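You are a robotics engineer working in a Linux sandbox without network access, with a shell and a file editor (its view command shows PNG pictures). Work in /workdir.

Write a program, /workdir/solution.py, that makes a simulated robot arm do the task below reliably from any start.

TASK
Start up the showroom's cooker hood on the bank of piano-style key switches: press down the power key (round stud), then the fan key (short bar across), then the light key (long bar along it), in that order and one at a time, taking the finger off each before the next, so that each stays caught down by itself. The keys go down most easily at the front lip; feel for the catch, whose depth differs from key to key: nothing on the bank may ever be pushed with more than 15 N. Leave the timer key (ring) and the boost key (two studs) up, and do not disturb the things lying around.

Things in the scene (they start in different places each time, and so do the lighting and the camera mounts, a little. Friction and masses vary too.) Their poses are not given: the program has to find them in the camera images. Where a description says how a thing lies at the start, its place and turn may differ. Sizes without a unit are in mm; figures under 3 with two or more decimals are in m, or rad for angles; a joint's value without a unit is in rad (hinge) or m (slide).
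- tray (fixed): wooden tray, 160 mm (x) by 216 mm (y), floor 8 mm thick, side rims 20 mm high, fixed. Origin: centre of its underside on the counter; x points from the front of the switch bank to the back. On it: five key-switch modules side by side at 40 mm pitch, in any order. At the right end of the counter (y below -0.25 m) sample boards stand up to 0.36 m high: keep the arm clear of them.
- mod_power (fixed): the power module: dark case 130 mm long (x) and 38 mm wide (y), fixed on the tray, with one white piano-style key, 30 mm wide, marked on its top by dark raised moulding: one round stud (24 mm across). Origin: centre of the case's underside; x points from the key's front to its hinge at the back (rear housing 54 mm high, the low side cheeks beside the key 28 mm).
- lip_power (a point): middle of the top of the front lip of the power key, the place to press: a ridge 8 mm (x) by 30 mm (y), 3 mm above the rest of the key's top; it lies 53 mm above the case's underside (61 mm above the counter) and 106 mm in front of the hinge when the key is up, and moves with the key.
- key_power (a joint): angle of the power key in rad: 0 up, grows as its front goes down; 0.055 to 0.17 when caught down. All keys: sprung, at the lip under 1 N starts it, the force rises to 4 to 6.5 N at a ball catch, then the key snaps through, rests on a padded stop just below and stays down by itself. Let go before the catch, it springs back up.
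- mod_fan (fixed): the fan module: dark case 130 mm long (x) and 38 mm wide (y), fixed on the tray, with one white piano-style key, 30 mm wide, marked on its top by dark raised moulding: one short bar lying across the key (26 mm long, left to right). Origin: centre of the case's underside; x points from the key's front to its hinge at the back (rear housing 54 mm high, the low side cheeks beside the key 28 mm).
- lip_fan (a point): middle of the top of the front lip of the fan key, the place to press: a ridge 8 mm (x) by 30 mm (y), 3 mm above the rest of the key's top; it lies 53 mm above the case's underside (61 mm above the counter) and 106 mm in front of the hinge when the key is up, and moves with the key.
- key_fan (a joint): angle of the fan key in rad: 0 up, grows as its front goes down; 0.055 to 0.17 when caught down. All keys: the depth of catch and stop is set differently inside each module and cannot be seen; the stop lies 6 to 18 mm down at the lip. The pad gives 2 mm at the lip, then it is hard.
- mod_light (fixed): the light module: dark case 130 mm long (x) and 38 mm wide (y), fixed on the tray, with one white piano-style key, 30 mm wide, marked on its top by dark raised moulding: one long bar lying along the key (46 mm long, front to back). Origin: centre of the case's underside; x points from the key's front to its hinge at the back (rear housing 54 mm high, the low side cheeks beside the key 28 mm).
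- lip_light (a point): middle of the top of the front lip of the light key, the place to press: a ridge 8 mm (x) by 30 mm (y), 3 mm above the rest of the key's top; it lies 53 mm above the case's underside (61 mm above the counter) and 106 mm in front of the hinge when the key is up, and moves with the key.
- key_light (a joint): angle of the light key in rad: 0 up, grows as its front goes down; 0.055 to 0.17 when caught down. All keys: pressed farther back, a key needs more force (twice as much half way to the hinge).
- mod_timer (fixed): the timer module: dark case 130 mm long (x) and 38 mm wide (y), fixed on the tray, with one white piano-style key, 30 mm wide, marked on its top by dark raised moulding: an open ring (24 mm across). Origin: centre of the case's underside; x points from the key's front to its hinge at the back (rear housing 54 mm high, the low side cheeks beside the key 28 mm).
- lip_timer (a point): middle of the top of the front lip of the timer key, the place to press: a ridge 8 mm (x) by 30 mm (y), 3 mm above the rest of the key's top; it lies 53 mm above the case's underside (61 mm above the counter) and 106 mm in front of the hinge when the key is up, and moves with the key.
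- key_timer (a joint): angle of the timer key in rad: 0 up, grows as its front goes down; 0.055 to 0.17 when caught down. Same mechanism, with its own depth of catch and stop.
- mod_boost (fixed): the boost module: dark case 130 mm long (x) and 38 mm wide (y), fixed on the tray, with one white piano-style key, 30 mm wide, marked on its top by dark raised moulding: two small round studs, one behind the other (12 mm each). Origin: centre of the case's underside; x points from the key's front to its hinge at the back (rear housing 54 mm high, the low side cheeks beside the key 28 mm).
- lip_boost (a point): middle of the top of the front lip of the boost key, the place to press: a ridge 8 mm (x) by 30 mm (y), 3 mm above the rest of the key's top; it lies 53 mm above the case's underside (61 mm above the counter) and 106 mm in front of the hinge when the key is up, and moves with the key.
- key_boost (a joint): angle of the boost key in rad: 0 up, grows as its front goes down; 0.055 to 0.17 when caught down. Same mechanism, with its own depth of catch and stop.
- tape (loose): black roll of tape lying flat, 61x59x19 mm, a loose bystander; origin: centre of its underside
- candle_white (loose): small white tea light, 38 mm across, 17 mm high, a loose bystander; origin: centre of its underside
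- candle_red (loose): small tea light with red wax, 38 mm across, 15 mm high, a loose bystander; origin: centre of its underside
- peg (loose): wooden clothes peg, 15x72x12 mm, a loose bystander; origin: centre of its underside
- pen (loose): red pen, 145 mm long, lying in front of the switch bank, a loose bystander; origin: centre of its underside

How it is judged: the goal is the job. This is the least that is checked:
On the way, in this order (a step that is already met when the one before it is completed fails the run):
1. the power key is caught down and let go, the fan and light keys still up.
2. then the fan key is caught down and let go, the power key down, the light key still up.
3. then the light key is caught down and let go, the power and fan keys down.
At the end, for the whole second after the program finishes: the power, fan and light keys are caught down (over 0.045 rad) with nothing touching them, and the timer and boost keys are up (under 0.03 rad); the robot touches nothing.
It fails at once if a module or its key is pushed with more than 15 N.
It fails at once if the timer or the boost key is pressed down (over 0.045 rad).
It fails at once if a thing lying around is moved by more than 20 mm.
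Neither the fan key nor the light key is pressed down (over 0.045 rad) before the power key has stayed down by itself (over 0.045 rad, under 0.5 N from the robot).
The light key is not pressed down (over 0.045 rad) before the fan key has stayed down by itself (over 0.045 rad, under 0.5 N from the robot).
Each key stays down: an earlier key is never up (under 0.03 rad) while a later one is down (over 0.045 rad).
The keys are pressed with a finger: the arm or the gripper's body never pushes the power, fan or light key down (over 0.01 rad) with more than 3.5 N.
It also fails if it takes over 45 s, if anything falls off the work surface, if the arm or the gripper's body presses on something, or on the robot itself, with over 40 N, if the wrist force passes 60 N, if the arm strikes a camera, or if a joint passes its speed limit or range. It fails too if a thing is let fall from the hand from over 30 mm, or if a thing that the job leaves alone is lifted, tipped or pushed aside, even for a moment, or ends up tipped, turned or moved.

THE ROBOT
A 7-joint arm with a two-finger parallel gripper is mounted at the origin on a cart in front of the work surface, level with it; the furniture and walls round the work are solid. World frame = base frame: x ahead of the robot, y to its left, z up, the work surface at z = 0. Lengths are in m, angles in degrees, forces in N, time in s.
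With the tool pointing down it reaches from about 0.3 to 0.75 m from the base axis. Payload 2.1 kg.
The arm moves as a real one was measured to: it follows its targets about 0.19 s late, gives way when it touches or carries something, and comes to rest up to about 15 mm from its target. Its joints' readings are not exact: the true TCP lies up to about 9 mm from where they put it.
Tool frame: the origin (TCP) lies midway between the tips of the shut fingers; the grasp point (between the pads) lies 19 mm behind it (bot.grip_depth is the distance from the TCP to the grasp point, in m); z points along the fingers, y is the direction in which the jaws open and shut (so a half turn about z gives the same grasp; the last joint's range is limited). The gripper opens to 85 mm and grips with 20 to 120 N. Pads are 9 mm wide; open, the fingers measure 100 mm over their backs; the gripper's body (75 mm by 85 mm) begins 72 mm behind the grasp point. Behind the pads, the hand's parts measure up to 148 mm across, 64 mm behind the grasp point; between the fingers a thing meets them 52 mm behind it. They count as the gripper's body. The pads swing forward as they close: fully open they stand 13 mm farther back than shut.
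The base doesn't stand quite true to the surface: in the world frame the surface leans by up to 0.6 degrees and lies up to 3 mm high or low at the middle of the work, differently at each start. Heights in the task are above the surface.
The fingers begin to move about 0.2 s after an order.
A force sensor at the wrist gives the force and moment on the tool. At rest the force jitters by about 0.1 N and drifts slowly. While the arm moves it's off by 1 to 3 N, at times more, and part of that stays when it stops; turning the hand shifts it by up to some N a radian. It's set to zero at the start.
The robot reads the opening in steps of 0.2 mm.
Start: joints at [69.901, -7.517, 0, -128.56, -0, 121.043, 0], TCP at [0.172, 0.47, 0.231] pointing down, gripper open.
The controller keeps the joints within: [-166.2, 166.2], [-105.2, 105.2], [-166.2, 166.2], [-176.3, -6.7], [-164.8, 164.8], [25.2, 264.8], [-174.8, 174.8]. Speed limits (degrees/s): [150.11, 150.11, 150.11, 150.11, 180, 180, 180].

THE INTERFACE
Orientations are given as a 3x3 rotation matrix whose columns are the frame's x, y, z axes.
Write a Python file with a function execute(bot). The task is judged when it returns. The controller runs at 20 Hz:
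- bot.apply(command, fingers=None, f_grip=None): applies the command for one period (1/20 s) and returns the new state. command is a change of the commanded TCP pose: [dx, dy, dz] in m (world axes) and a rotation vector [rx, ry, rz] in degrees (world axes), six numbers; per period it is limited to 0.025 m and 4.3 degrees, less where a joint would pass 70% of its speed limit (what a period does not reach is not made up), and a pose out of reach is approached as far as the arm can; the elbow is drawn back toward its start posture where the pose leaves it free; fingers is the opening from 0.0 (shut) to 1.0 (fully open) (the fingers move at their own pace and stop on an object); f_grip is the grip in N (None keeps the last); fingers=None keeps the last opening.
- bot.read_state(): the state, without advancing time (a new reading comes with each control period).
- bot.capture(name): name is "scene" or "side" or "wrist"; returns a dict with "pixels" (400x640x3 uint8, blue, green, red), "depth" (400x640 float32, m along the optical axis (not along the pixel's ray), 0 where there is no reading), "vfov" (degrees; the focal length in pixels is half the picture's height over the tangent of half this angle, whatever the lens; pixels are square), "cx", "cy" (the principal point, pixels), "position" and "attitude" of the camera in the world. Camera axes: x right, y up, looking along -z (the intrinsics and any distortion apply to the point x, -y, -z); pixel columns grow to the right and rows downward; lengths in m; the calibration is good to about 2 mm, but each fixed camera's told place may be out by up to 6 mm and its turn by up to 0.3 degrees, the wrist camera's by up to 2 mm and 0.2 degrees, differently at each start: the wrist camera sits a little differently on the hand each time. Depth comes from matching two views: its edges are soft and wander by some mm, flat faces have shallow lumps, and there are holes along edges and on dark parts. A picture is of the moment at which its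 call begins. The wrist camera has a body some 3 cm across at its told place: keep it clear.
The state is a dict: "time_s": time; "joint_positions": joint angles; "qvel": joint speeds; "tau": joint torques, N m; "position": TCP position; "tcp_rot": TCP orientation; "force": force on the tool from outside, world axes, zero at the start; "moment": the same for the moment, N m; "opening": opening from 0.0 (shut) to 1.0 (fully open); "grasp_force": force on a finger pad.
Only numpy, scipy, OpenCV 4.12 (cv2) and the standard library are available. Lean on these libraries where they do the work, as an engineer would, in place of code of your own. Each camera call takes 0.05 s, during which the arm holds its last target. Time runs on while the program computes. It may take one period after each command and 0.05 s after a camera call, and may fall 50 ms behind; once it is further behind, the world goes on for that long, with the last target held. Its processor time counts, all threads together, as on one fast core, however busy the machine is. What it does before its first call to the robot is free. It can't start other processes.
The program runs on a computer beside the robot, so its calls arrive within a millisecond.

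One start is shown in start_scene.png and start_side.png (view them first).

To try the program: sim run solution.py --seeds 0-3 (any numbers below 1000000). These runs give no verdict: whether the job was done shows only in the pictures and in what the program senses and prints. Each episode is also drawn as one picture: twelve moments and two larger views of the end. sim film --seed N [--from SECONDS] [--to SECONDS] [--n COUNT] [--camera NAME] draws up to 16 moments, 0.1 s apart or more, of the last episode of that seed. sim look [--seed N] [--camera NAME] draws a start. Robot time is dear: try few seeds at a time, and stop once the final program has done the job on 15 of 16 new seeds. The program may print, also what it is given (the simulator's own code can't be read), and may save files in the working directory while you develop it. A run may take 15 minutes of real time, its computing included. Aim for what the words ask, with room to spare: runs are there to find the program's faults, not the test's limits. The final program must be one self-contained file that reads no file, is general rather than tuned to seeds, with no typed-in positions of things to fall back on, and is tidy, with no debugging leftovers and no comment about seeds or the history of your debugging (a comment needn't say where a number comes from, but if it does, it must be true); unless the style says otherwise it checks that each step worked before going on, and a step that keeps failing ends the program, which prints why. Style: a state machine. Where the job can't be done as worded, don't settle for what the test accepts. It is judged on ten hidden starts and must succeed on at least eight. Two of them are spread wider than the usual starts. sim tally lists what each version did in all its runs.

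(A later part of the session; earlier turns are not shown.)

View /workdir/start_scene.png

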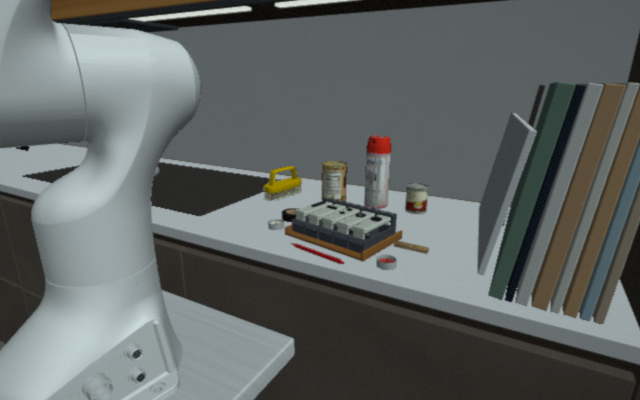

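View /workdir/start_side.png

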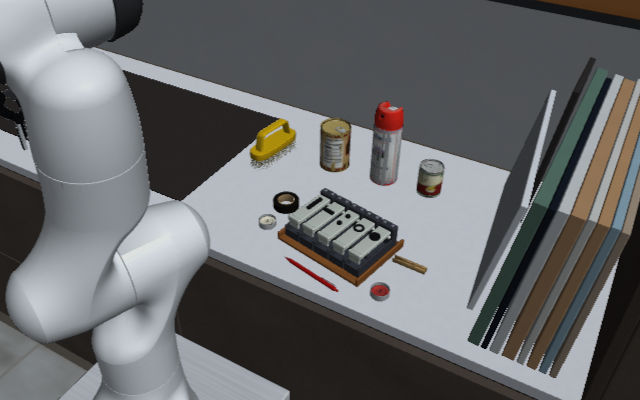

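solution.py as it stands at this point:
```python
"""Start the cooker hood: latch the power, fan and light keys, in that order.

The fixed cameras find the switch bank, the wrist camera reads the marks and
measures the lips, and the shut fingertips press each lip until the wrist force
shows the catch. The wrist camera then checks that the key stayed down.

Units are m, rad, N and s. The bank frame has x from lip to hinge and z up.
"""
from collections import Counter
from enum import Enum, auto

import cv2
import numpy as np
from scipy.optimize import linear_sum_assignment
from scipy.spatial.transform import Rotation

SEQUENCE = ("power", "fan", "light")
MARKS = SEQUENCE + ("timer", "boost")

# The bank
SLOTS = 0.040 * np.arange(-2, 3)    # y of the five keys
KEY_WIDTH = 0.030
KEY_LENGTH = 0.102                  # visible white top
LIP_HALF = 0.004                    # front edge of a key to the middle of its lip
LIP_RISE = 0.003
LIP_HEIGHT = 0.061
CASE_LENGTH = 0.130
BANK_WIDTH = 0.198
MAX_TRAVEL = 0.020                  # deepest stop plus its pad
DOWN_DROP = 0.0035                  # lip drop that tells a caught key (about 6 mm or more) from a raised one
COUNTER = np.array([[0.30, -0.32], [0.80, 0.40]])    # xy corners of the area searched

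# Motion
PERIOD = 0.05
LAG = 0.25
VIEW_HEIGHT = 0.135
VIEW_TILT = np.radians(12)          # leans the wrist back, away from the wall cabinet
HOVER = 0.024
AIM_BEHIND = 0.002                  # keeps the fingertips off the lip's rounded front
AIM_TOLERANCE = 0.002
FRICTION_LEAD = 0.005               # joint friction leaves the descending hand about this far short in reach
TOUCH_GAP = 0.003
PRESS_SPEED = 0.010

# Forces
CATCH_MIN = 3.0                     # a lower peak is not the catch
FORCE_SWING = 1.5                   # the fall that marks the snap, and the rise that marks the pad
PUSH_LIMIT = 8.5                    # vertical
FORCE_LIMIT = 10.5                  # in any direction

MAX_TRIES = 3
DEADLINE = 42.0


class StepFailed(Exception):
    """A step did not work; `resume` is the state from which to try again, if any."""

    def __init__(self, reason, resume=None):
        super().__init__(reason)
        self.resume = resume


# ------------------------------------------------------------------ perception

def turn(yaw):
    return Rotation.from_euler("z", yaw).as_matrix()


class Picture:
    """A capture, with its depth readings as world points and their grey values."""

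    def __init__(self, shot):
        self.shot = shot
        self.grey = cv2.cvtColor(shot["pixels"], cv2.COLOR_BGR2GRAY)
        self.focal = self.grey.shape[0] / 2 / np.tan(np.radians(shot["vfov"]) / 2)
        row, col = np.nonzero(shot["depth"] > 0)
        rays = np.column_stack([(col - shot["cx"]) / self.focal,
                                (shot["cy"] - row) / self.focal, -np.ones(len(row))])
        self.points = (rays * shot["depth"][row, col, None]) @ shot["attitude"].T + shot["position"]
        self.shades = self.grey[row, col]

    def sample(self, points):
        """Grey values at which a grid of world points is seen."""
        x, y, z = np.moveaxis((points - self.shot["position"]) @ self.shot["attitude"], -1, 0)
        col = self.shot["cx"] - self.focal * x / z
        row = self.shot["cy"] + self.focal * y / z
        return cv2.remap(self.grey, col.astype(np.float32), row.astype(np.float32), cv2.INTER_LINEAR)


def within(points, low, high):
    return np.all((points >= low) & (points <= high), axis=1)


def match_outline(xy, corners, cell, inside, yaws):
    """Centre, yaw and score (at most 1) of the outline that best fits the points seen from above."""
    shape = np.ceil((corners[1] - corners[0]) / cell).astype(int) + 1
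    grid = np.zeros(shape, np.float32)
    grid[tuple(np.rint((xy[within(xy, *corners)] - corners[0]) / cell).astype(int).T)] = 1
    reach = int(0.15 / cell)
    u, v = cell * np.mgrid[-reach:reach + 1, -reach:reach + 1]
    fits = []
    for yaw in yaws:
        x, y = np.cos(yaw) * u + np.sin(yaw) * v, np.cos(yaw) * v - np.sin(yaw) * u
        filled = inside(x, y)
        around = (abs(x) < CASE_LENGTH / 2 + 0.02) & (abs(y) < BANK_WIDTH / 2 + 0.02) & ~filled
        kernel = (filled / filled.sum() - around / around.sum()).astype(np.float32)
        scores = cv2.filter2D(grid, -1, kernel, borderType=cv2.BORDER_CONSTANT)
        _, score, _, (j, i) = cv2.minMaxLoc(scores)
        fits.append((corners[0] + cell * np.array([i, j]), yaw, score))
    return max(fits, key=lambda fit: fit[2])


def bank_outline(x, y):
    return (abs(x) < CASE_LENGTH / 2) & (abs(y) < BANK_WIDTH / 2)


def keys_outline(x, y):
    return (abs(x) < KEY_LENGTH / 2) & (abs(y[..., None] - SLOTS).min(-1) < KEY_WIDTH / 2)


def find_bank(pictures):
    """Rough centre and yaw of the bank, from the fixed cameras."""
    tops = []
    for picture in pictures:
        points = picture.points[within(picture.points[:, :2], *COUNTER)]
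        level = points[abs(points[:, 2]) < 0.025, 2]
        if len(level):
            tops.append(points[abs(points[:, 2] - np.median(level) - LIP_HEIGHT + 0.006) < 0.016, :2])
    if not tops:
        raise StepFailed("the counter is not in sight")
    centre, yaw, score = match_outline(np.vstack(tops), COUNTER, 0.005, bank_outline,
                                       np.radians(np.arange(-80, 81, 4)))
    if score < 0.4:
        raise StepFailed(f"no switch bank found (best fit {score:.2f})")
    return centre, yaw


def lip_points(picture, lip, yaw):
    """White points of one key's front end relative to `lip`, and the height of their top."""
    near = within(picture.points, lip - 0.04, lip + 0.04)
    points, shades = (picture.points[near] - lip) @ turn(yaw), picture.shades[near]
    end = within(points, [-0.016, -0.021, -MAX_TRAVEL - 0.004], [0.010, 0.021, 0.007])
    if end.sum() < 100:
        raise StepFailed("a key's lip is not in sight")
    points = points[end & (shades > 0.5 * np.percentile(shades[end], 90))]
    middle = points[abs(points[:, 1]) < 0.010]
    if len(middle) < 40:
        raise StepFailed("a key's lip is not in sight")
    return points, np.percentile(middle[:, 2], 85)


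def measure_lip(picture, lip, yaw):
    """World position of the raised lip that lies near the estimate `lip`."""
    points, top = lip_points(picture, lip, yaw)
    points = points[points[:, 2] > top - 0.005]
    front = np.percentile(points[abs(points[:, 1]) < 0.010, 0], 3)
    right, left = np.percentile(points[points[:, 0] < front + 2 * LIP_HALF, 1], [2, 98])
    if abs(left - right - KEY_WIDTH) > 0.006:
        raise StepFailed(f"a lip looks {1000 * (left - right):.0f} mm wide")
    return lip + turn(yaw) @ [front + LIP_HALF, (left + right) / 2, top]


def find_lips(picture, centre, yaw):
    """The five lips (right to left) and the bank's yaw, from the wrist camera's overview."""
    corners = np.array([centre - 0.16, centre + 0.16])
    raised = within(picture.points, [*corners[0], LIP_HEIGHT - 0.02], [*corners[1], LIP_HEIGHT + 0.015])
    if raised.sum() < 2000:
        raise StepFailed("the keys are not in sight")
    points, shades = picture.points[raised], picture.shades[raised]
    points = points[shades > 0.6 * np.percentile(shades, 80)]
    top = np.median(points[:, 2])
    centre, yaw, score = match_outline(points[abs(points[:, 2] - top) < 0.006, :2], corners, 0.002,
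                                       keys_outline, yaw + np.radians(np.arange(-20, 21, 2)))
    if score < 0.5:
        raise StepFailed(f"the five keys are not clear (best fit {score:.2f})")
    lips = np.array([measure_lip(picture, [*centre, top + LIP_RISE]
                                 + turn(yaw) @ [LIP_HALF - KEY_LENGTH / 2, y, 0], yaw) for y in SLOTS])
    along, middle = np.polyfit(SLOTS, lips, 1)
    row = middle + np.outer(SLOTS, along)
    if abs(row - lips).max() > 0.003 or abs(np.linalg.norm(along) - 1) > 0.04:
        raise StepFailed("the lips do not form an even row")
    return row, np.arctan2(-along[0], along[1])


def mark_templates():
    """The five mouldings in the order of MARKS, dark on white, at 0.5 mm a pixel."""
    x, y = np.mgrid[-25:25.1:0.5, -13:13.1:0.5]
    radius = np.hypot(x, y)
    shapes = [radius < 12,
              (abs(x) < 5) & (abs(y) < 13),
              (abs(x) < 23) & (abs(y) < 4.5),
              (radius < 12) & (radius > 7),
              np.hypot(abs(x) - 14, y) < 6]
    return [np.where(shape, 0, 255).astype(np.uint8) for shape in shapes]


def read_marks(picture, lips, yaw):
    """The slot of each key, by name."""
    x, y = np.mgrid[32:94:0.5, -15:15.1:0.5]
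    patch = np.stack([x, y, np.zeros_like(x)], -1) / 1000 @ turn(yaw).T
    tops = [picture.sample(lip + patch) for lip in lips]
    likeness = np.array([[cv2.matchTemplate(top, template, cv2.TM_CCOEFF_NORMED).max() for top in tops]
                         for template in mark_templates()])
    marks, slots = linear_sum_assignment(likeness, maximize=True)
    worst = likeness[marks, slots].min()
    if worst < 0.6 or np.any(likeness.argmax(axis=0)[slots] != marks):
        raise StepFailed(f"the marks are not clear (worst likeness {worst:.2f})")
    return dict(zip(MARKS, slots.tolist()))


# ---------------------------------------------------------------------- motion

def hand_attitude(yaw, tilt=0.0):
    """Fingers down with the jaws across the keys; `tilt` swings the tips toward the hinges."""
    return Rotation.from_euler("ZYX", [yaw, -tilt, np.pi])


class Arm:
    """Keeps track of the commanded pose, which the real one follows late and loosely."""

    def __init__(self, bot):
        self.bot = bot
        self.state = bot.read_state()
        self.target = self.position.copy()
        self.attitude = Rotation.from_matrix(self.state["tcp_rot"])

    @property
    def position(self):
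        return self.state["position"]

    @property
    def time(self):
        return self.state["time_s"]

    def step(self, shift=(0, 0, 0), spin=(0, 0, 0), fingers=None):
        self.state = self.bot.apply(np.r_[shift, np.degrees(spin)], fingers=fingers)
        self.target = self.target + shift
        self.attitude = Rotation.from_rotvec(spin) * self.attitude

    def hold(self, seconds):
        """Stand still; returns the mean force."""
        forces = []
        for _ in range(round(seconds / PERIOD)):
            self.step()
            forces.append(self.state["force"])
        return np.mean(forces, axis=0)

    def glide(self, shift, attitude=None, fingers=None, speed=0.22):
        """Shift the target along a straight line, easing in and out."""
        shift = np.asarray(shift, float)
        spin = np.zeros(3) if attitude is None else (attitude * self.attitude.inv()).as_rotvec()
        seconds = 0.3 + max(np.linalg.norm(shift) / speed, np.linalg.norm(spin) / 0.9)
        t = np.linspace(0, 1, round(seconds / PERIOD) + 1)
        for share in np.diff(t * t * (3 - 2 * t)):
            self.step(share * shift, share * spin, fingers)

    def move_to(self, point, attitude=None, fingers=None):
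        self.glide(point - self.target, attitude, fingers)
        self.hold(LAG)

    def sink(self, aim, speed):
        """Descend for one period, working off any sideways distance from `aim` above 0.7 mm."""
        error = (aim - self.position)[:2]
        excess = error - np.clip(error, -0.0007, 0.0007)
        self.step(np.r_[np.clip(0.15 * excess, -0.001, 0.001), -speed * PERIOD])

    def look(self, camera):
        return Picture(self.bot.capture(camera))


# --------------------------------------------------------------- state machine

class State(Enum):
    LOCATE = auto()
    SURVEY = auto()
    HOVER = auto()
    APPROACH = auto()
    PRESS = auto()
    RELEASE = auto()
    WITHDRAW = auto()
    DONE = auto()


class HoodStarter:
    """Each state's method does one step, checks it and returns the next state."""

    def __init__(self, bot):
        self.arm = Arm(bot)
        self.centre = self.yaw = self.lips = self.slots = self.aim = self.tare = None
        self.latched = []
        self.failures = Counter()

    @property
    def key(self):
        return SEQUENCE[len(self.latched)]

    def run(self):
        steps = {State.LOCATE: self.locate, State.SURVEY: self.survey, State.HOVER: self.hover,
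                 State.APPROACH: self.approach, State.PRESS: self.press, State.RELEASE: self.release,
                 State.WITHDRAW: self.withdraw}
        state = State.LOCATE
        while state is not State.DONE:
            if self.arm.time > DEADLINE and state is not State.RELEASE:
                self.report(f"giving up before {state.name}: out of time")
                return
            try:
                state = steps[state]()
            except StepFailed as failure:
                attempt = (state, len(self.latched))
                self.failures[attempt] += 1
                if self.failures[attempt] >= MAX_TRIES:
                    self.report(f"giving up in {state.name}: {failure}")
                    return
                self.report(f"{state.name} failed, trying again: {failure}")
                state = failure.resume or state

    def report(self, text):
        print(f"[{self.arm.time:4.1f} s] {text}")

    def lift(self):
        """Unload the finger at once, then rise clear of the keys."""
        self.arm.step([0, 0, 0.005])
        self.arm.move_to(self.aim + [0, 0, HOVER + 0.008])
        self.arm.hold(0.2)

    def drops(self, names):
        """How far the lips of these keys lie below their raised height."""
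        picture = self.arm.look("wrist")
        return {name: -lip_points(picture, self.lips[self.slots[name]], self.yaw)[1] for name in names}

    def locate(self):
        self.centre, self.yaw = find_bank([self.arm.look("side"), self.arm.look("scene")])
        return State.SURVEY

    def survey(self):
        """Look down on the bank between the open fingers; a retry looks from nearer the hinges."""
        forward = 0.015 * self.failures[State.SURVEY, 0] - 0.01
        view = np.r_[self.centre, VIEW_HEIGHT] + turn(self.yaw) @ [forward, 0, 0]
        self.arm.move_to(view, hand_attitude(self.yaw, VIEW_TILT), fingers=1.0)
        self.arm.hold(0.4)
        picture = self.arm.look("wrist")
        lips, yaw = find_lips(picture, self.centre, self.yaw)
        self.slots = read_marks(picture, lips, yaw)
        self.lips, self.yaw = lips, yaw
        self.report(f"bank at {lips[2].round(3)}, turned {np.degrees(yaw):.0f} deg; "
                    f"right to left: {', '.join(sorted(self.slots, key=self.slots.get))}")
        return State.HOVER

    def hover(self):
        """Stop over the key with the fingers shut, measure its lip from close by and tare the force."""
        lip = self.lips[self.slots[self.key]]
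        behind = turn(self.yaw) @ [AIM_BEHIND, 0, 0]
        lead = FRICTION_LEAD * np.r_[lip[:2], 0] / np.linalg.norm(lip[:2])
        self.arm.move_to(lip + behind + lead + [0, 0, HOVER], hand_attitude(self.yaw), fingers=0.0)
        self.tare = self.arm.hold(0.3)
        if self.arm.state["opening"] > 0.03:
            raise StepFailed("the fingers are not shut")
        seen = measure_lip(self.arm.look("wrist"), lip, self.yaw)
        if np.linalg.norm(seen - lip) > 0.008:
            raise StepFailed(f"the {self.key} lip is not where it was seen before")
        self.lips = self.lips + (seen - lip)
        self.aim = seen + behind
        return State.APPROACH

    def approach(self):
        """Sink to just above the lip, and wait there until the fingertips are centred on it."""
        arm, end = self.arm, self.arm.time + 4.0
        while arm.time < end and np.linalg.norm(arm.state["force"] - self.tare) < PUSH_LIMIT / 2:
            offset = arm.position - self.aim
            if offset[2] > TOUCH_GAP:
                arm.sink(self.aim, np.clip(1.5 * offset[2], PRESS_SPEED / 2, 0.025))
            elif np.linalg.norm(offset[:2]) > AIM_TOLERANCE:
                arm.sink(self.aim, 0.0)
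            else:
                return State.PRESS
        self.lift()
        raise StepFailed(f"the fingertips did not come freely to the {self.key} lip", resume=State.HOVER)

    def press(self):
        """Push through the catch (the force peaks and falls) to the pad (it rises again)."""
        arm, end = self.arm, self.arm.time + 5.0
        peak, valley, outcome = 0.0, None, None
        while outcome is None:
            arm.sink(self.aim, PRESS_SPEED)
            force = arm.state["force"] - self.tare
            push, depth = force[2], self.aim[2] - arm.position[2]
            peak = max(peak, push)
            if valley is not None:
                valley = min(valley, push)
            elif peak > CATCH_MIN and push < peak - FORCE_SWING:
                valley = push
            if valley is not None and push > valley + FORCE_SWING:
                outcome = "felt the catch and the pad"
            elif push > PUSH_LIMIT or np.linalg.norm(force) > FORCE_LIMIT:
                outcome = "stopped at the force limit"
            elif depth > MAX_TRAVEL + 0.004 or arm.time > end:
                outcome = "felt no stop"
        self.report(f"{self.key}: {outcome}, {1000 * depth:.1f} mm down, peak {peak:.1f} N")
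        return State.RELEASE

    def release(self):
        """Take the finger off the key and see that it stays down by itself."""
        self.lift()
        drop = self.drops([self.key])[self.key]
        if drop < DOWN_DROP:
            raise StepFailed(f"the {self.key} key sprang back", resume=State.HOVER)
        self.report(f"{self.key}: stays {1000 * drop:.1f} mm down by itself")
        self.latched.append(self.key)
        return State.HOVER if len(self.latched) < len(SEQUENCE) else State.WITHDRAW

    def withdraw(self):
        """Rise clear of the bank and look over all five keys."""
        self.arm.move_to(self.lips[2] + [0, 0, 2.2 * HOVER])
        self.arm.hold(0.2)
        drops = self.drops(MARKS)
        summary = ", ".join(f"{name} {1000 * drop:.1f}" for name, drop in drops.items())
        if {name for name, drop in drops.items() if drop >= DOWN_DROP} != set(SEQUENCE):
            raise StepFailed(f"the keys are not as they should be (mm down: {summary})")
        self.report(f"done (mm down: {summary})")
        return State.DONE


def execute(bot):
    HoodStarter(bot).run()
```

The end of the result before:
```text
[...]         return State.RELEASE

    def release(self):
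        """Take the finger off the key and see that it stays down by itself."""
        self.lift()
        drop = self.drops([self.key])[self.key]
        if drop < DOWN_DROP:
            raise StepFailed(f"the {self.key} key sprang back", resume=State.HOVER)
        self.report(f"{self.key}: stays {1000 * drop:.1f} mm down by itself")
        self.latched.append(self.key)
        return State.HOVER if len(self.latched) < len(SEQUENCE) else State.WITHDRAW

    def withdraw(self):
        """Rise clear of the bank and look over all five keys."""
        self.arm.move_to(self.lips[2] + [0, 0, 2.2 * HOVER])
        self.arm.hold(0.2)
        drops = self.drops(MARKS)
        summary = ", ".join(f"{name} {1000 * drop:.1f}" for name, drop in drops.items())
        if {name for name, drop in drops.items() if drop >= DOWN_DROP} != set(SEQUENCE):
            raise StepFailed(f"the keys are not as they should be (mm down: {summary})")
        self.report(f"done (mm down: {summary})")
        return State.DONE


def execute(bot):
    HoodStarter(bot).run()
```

```bash
cd /workdir; sed -i 's/`resume` is the state from which to try again, if any\./the retry starts from the state `resume`, or else from the same step./; s/f"bank at {lips/f"middle lip at {lips/' solution.py; sim run solution.py --seeds 100-107
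```

```text
seed 100: ran (22.78 s, 0.08 s of it while the program computed)
  peaks (forces smoothed over 0.04 s; joint_speed as a share of its limit): {'wrist_N': 7.69, 'joint_speed': 0.2}
  printed:
    [ 3.6 s] middle lip at [0.476 0.022 0.064], turned -11 deg; right to left: timer, boost, fan, power, light
    [ 8.2 s] power: felt the catch and the pad, 9.3 mm down, peak 4.9 N
    [ 9.2 s] power: stays 8.2 mm down by itself
    [14.0 s] fan: felt the catch and the pad, 17.3 mm down, peak 5.1 N
    [15.0 s] fan: stays 16.9 mm down by itself
    [19.3 s] light: felt the catch and the pad, 10.0 mm down, peak 5.2 N
    [20.3 s] light: stays 8.7 mm down by itself
    [21.4 s] done (mm down: power 8.4, fan 17.2, light 8.6, timer 0.6, boost 0.5)
seed 101: ran (25.12 s, 0.12 s of it while the program computed)
  peaks (forces smoothed over 0.04 s; joint_speed as a share of its limit): {'wrist_N': 8.0, 'joint_speed': 0.2}
  printed:
    [ 4.2 s] middle lip at [ 0.497 -0.116  0.062], turned 0 deg; right to left: timer, fan, boost, light, power
    [ 8.6 s] power: felt the catch and the pad, 9.9 mm down, peak 5.3 N
    [ 9.6 s] power: stays 8.8 mm down by itself
    [15.1 s] fan: felt the catch and the pad, 19.7 mm down, peak 5.7 N
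    [16.2 s] fan: stays 18.2 mm down by itself
    [21.7 s] light: felt the catch and the pad, 18.0 mm down, peak 4.9 N
    [22.8 s] light: stays 16.6 mm down by itself
    [23.8 s] done (mm down: power 8.5, fan 19.1, light 16.8, timer 0.8, boost 0.4)
seed 102: ran (23.02 s, 0.17 s of it while the program computed)
  peaks (forces smoothed over 0.04 s; joint_speed as a share of its limit): {'wrist_N': 7.23, 'joint_speed': 0.2}
  printed:
    [ 3.5 s] middle lip at [0.462 0.057 0.059], turned -15 deg; right to left: power, light, timer, fan, boost
    [ 8.2 s] power: felt the catch and the pad, 5.4 mm down, peak 4.3 N
    [ 9.2 s] power: stays 7.5 mm down by itself
    [14.2 s] fan: felt the catch and the pad, 15.9 mm down, peak 5.5 N
    [15.2 s] fan: stays 17.7 mm down by itself
    [19.7 s] light: felt the catch and the pad, 10.8 mm down, peak 4.6 N
    [20.7 s] light: stays 12.5 mm down by itself
    [21.7 s] done (mm down: power 7.4, fan 17.0, light 12.5, timer -0.2, boost -0.5)
seed 103: ran (21.67 s, 0.17 s of it while the program computed)
  peaks (forces smoothed over 0.04 s; joint_speed as a share of its limit): {'wrist_N': 7.33, 'joint_speed': 0.18}
  printed:
    [ 3.6 s] middle lip at [0.475 0.011 0.061], turned 18 deg; right to left: boost, power, fan, light, timer
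    [ 7.8 s] power: felt the catch and the pad, 8.0 mm down, peak 4.5 N
    [ 8.8 s] power: stays 7.6 mm down by itself
    [13.5 s] fan: felt the catch and the pad, 16.6 mm down, peak 4.5 N
    [14.5 s] fan: stays 16.2 mm down by itself
    [18.3 s] light: felt the catch and the pad, 7.5 mm down, peak 4.1 N
    [19.3 s] light: stays 7.5 mm down by itself
    [20.3 s] done (mm down: power 7.9, fan 16.3, light 7.5, timer -0.1, boost 0.5)
seed 104: ran (24.45 s, 0.1 s of it while the program computed)
  peaks (forces smoothed over 0.04 s; joint_speed as a share of its limit): {'wrist_N': 7.51, 'joint_speed': 0.19}
  printed:
    [ 3.5 s] middle lip at [0.503 0.117 0.064], turned -16 deg; right to left: fan, timer, power, light, boost
    [ 8.1 s] power: felt the catch and the pad, 10.0 mm down, peak 4.8 N
    [ 9.1 s] power: stays 9.1 mm down by itself
    [14.5 s] fan: felt the catch and the pad, 17.9 mm down, peak 4.7 N
    [15.6 s] fan: stays 17.2 mm down by itself
    [21.1 s] light: felt the catch and the pad, 19.9 mm down, peak 6.1 N
    [22.1 s] light: stays 18.3 mm down by itself
    [23.1 s] done (mm down: power 9.1, fan 17.6, light 18.2, timer 0.2, boost -0.2)
seed 105: ran (23.25 s, 0.1 s of it while the program computed)
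  peaks (forces smoothed over 0.04 s; joint_speed as a share of its limit): {'wrist_N': 7.25, 'joint_speed': 0.19}
  printed:
    [ 3.5 s] middle lip at [0.454 0.054 0.066], turned -4 deg; right to left: power, boost, fan, light, timer
    [ 7.7 s] power: felt the catch and the pad, 7.4 mm down, peak 4.9 N
    [ 8.7 s] power: stays 7.2 mm down by itself
    [13.8 s] fan: felt the catch and the pad, 19.0 mm down, peak 5.7 N
    [14.9 s] fan: stays 18.9 mm down by itself
    [19.9 s] light: felt the catch and the pad, 18.1 mm down, peak 5.1 N
    [20.9 s] light: stays 18.3 mm down by itself
    [21.9 s] done (mm down: power 7.8, fan 18.9, light 18.3, timer 0.2, boost 0.5)
seed 106: ran (24.45 s, 0.1 s of it while the program computed)
  peaks (forces smoothed over 0.04 s; joint_speed as a share of its limit): {'wrist_N': 7.85, 'joint_speed': 0.18}
  printed:
    [ 4.0 s] middle lip at [ 0.504 -0.075  0.062], turned 26 deg; right to left: boost, timer, light, power, fan
    [ 8.9 s] power: felt the catch and the pad, 9.3 mm down, peak 4.7 N
    [ 9.9 s] power: stays 8.1 mm down by itself
    [15.0 s] fan: felt the catch and the pad, 16.1 mm down, peak 5.3 N
    [16.0 s] fan: stays 16.0 mm down by itself
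    [21.1 s] light: felt the catch and the pad, 18.2 mm down, peak 5.1 N
    [22.2 s] light: stays 18.0 mm down by itself
    [23.1 s] done (mm down: power 8.1, fan 15.7, light 18.1, timer 0.1, boost 0.3)
seed 107: ran (22.3 s, 0.1 s of it while the program computed)
  peaks (forces smoothed over 0.04 s; joint_speed as a share of its limit): {'wrist_N': 7.25, 'joint_speed': 0.19}
  printed:
    [ 3.4 s] middle lip at [0.449 0.055 0.063], turned 6 deg; right to left: boost, timer, fan, power, light
    [ 8.0 s] power: felt the catch and the pad, 9.8 mm down, peak 4.6 N
    [ 8.9 s] power: stays 9.8 mm down by itself
    [13.6 s] fan: felt the catch and the pad, 15.8 mm down, peak 4.8 N
    [14.6 s] fan: stays 16.4 mm down by itself
    [18.8 s] light: felt the catch and the pad, 10.2 mm down, peak 4.8 N
    [19.8 s] light: stays 10.5 mm down by itself
    [20.9 s] done (mm down: power 10.4, fan 17.3, light 11.0, timer 1.2, boost 1.2)
seed 100 drawn, picture: /workdir/pics/film_17_100.png
seed 101 drawn, picture: /workdir/pics/film_17_101.png
seed 102 drawn, picture: /workdir/pics/film_17_102.png
seed 103 drawn, picture: /workdir/pics/film_17_103.png
seed 104 drawn, picture: /workdir/pics/film_17_104.png
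seed 105 drawn, picture: /workdir/pics/film_17_105.png
seed 106 drawn, picture: /workdir/pics/film_17_106.png
seed 107 drawn, picture: /workdir/pics/film_17_107.png
8 run
```

```bash
cd /workdir; sim run solution.py --seeds 108-115; python3 - <<'E'
import cv2,glob,numpy as np
fs=[sorted(glob.glob(f'pics/film_*_{s}.png'))[-1] for s in range(100,116)]
for n,(a,b) in enumerate([(0,8),(8,16)]):
    t=[]
    for f in fs[a:b]:
        im=cv2.imread(f);t.append(cv2.resize(im[675:],None,fx=.8,fy=.8,interpolation=cv2.INTER_AREA))
    cv2.imwrite(f'dev/end{n}.png',np.vstack([np.hstack(t[i:i+2]) for i in range(0,8,2)]))
E
sim tally
```

View /workdir/dev/end0.png

View /workdir/dev/end1.png

```text
seed 108: ran (23.87 s, 0.17 s of it while the program computed)
  peaks (forces smoothed over 0.04 s; joint_speed as a share of its limit): {'wrist_N': 6.46, 'joint_speed': 0.2}
  printed:
    [ 3.8 s] middle lip at [0.479 0.012 0.064], turned -17 deg; right to left: power, boost, light, fan, timer
    [ 8.0 s] power: felt the catch and the pad, 8.2 mm down, peak 4.5 N
    [ 9.0 s] power: stays 9.0 mm down by itself
    [14.1 s] fan: felt the catch and the pad, 16.8 mm down, peak 4.9 N
    [15.2 s] fan: stays 18.5 mm down by itself
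    [20.6 s] light: felt the catch and the pad, 12.2 mm down, peak 4.2 N
    [21.6 s] light: stays 12.9 mm down by itself
    [22.5 s] done (mm down: power 9.1, fan 17.9, light 12.9, timer -0.5, boost -0.2)
seed 109: ran (23.43 s, 0.18 s of it while the program computed)
  peaks (forces smoothed over 0.04 s; joint_speed as a share of its limit): {'wrist_N': 7.13, 'joint_speed': 0.19}
  printed:
    [ 3.7 s] middle lip at [0.483 0.039 0.065], turned -7 deg; right to left: power, boost, timer, fan, light
    [ 7.9 s] power: felt the catch and the pad, 8.0 mm down, peak 5.2 N
    [ 8.9 s] power: stays 8.0 mm down by itself
    [14.2 s] fan: felt the catch and the pad, 18.7 mm down, peak 5.2 N
    [15.3 s] fan: stays 18.6 mm down by itself
    [19.9 s] light: felt the catch and the pad, 15.1 mm down, peak 5.5 N
    [20.9 s] light: stays 15.1 mm down by itself
    [22.1 s] done (mm down: power 9.0, fan 18.7, light 15.0, timer 0.7, boost 0.9)
seed 110: ran (23.72 s, 0.12 s of it while the program computed)
  peaks (forces smoothed over 0.04 s; joint_speed as a share of its limit): {'wrist_N': 7.22, 'joint_speed': 0.18}
  printed:
    [ 3.8 s] middle lip at [ 0.48  -0.02   0.064], turned 24 deg; right to left: light, timer, power, boost, fan
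    [ 8.0 s] power: felt the catch and the pad, 10.0 mm down, peak 4.7 N
    [ 9.0 s] power: stays 8.5 mm down by itself
    [14.1 s] fan: felt the catch and the pad, 18.9 mm down, peak 5.1 N
    [15.1 s] fan: stays 17.3 mm down by itself
    [20.2 s] light: felt the catch and the pad, 13.8 mm down, peak 4.1 N
    [21.2 s] light: stays 12.3 mm down by itself
    [22.4 s] done (mm down: power 7.4, fan 16.0, light 11.6, timer -0.7, boost -1.3)
seed 111: ran (23.09 s, 0.09 s of it while the program computed)
  peaks (forces smoothed over 0.04 s; joint_speed as a share of its limit): {'wrist_N': 6.71, 'joint_speed': 0.22}
  printed:
    [ 4.0 s] middle lip at [ 0.46  -0.079  0.066], turned -9 deg; right to left: light, power, timer, fan, boost
    [ 8.2 s] power: felt the catch and the pad, 8.8 mm down, peak 4.9 N
    [ 9.2 s] power: stays 7.9 mm down by itself
    [14.0 s] fan: felt the catch and the pad, 16.7 mm down, peak 5.0 N
    [15.1 s] fan: stays 16.4 mm down by itself
    [19.6 s] light: felt the catch and the pad, 10.4 mm down, peak 5.0 N
    [20.6 s] light: stays 9.4 mm down by itself
    [21.7 s] done (mm down: power 7.2, fan 15.3, light 8.9, timer -0.8, boost -1.3)
seed 112: ran (22.94 s, 0.14 s of it while the program computed)
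  peaks (forces smoothed over 0.04 s; joint_speed as a share of its limit): {'wrist_N': 7.83, 'joint_speed': 0.19}
  printed:
    [ 3.7 s] middle lip at [0.489 0.044 0.06 ], turned -16 deg; right to left: timer, power, fan, light, boost
    [ 8.3 s] power: felt the catch and the pad, 8.6 mm down, peak 4.0 N
    [ 9.3 s] power: stays 8.5 mm down by itself
    [14.1 s] fan: felt the catch and the pad, 17.3 mm down, peak 4.8 N
    [15.1 s] fan: stays 17.3 mm down by itself
    [19.6 s] light: felt the catch and the pad, 13.9 mm down, peak 4.0 N
    [20.6 s] light: stays 13.3 mm down by itself
    [21.6 s] done (mm down: power 9.2, fan 17.5, light 13.3, timer 0.8, boost -0.1)
seed 113: ran (24.07 s, 0.17 s of it while the program computed)
  peaks (forces smoothed over 0.04 s; joint_speed as a share of its limit): {'wrist_N': 8.21, 'joint_speed': 0.21}
  printed:
    [ 4.2 s] middle lip at [ 0.472 -0.103  0.065], turned -0 deg; right to left: fan, timer, power, light, boost
    [ 8.3 s] power: felt the catch and the pad, 9.5 mm down, peak 4.4 N
    [ 9.3 s] power: stays 9.1 mm down by itself
    [14.4 s] fan: felt the catch and the pad, 17.3 mm down, peak 4.6 N
    [15.4 s] fan: stays 17.4 mm down by itself
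    [20.7 s] light: felt the catch and the pad, 18.0 mm down, peak 5.4 N
    [21.7 s] light: stays 18.3 mm down by itself
    [22.7 s] done (mm down: power 9.3, fan 17.7, light 18.3, timer 0.3, boost -0.2)
seed 114: ran (22.55 s, 0.15 s of it while the program computed)
  peaks (forces smoothed over 0.04 s; joint_speed as a share of its limit): {'wrist_N': 6.7, 'joint_speed': 0.2}
  printed:
    [ 4.0 s] middle lip at [ 0.49  -0.07   0.061], turned -6 deg; right to left: power, boost, timer, fan, light
    [ 8.3 s] power: felt the catch and the pad, 7.8 mm down, peak 4.3 N
    [ 9.3 s] power: stays 8.7 mm down by itself
    [14.2 s] fan: felt the catch and the pad, 15.3 mm down, peak 4.8 N
    [15.2 s] fan: stays 16.3 mm down by itself
    [19.1 s] light: felt the catch and the pad, 7.3 mm down, peak 4.6 N
    [20.1 s] light: stays 8.2 mm down by itself
    [21.2 s] done (mm down: power 9.5, fan 16.8, light 8.7, timer 0.7, boost 0.9)
seed 115: ran (22.95 s, 0.15 s of it while the program computed)
  peaks (forces smoothed over 0.04 s; joint_speed as a share of its limit): {'wrist_N': 8.72, 'joint_speed': 0.16}
  printed:
    [ 3.7 s] middle lip at [0.507 0.015 0.06 ], turned 34 deg; right to left: fan, light, power, timer, boost
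    [ 7.8 s] power: felt the catch and the pad, 8.0 mm down, peak 4.5 N
    [ 8.8 s] power: stays 9.2 mm down by itself
    [13.6 s] fan: felt the catch and the pad, 14.7 mm down, peak 5.1 N
    [14.6 s] fan: stays 16.3 mm down by itself
    [19.6 s] light: felt the catch and the pad, 15.3 mm down, peak 5.0 N
    [20.6 s] light: stays 17.2 mm down by itself
    [21.6 s] done (mm down: power 7.8, fan 15.6, light 16.5, timer -1.0, boost -1.2)
seed 108 drawn, picture: /workdir/pics/film_25_108.png
seed 109 drawn, picture: /workdir/pics/film_25_109.png
seed 110 drawn, picture: /workdir/pics/film_25_110.png
seed 111 drawn, picture: /workdir/pics/film_25_111.png
seed 112 drawn, picture: /workdir/pics/film_25_112.png
seed 113 drawn, picture: /workdir/pics/film_25_113.png
seed 114 drawn, picture: /workdir/pics/film_25_114.png
seed 115 drawn, picture: /workdir/pics/film_25_115.png
8 run
version 1, dev/probe0.py: 1 runs, on seeds 0; peak wrist force 0 N, highest fall 0 mm, largest shift of a thing to be left alone 0 mm
version 2, dev/probe1.py: 2 runs, on seeds 0-1; peak wrist force 1 N, highest fall 0 mm, largest shift of a thing to be left alone 0 mm
version 3, dev/logged.py: 1 runs, on seeds 0; peak wrist force 10 N, highest fall 0 mm, largest shift of a thing to be left alone 0 mm
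version 4, dev/logged.py: 4 runs, on seeds 1-4; peak wrist force 8 N, highest fall 0 mm, largest shift of a thing to be left alone 0 mm
version 5, dev/logged.py: 1 runs, on seeds 5; peak wrist force 8 N, highest fall 0 mm, largest shift of a thing to be left alone 0 mm
version 6, solution.py as it stands: 16 runs, on seeds 100-115; peak wrist force 9 N, highest fall 0 mm, largest shift of a thing to be left alone 0 mm
```

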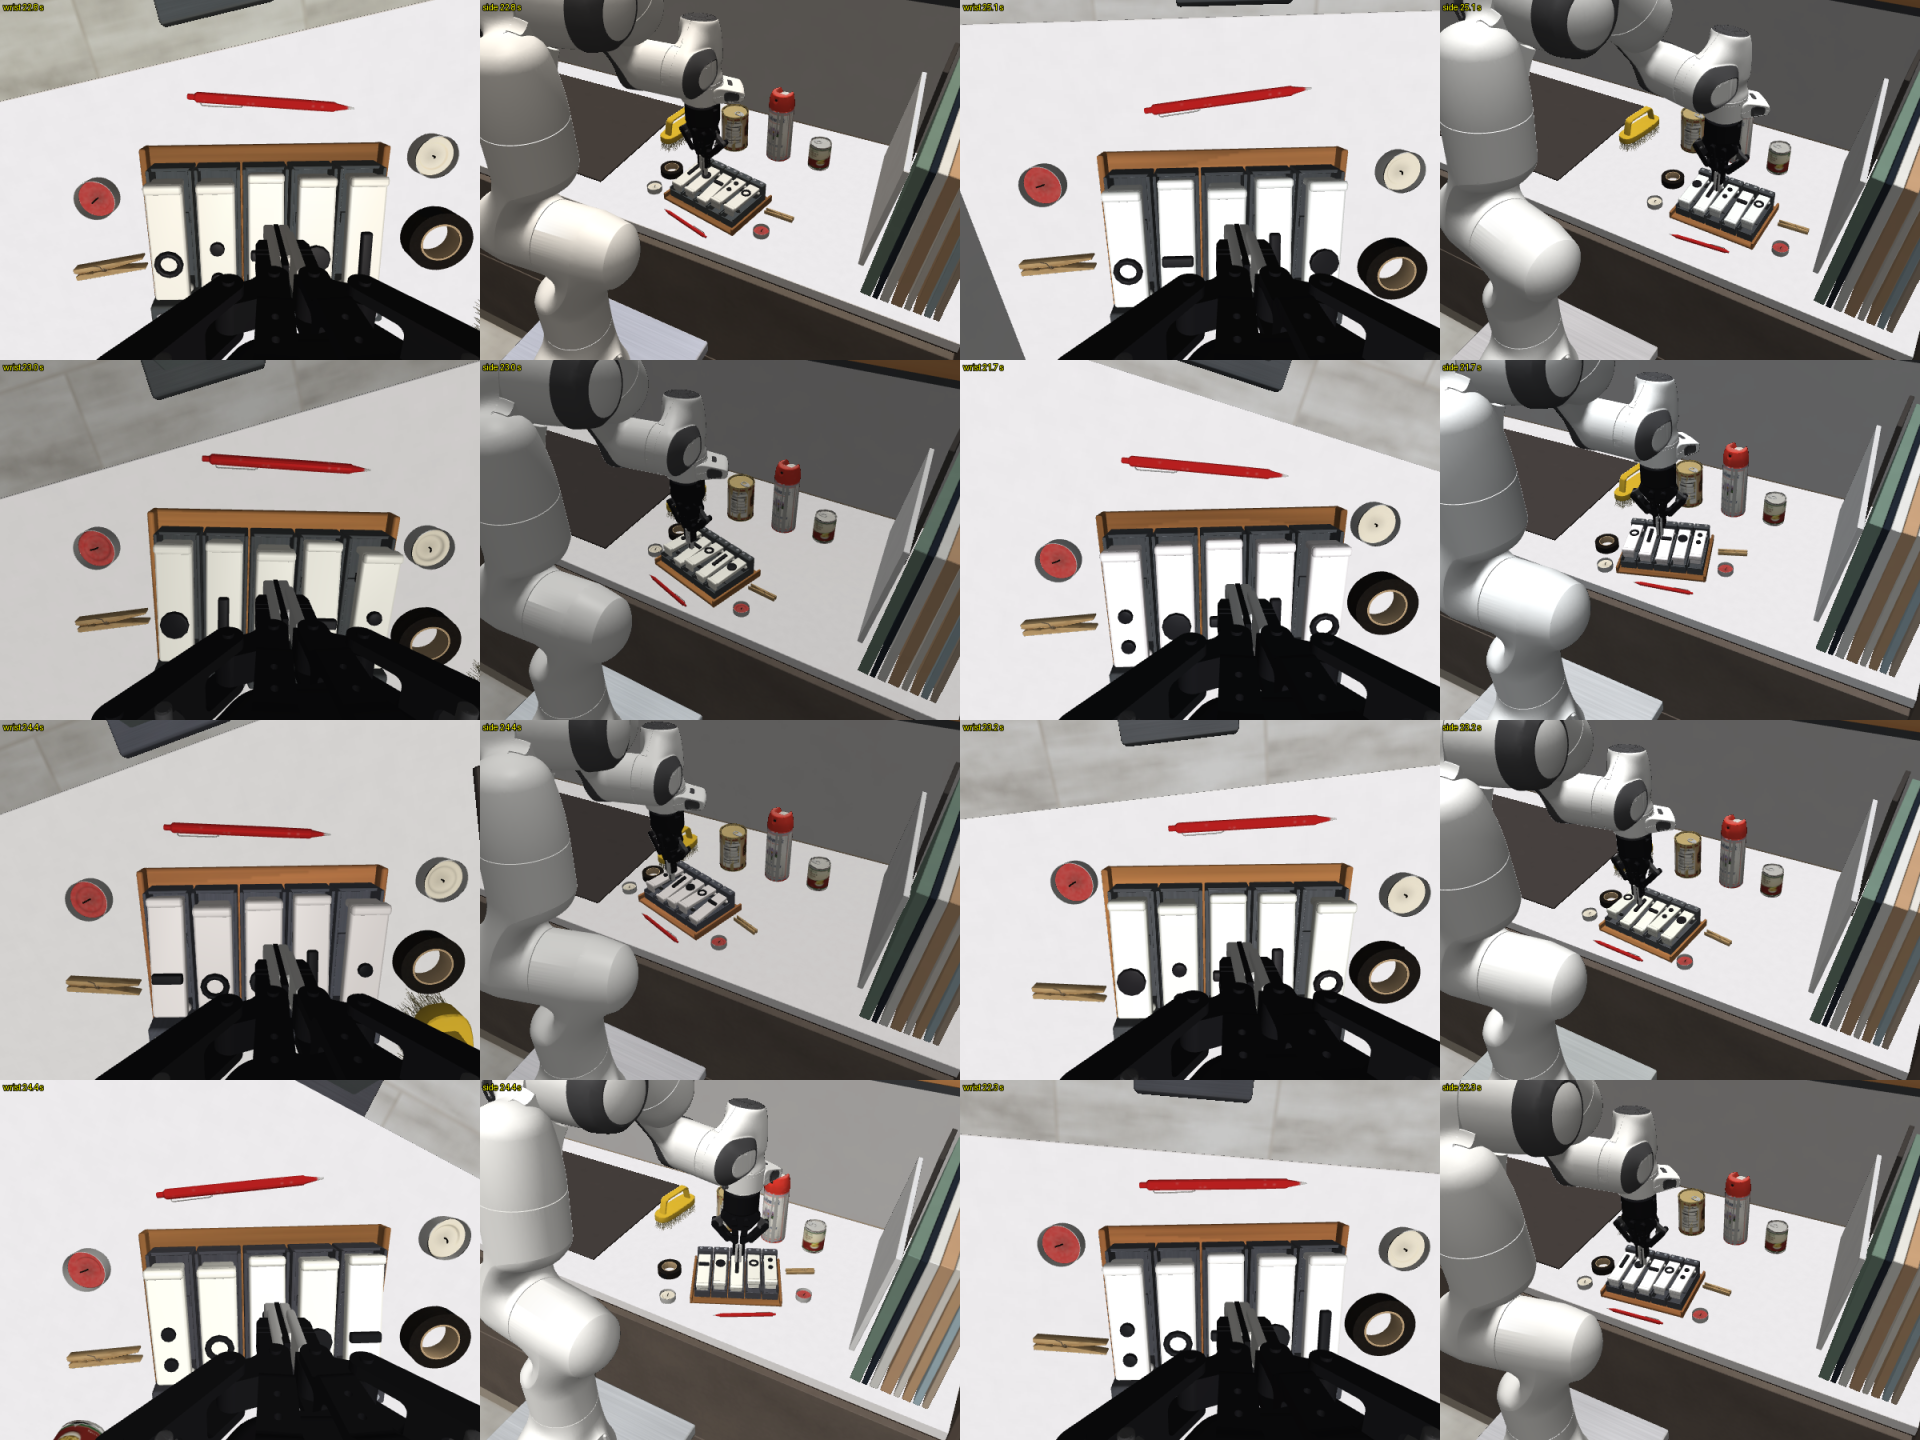

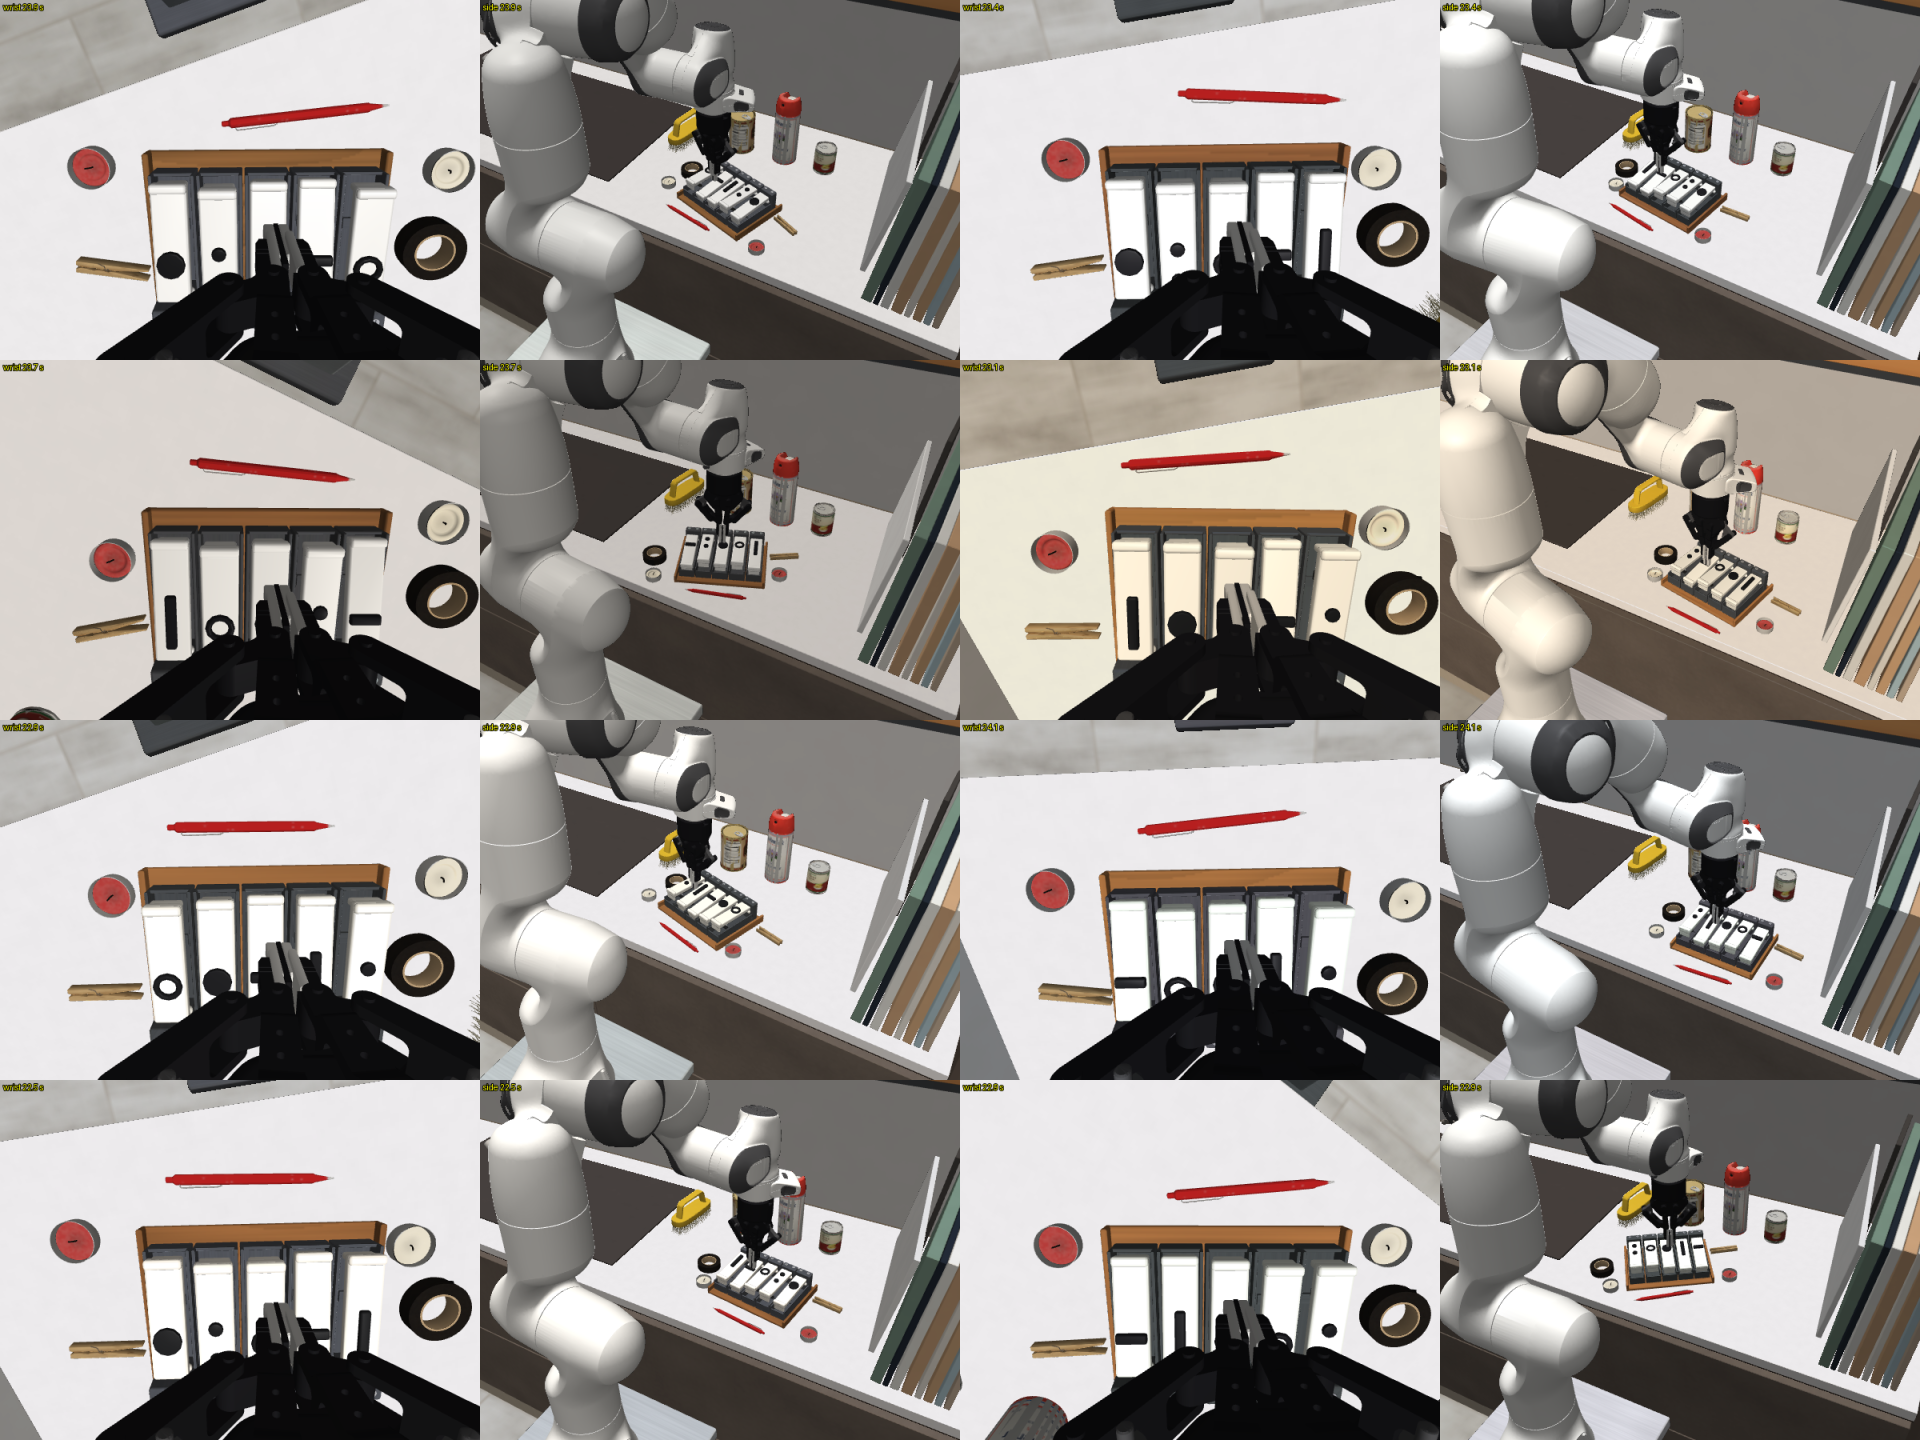

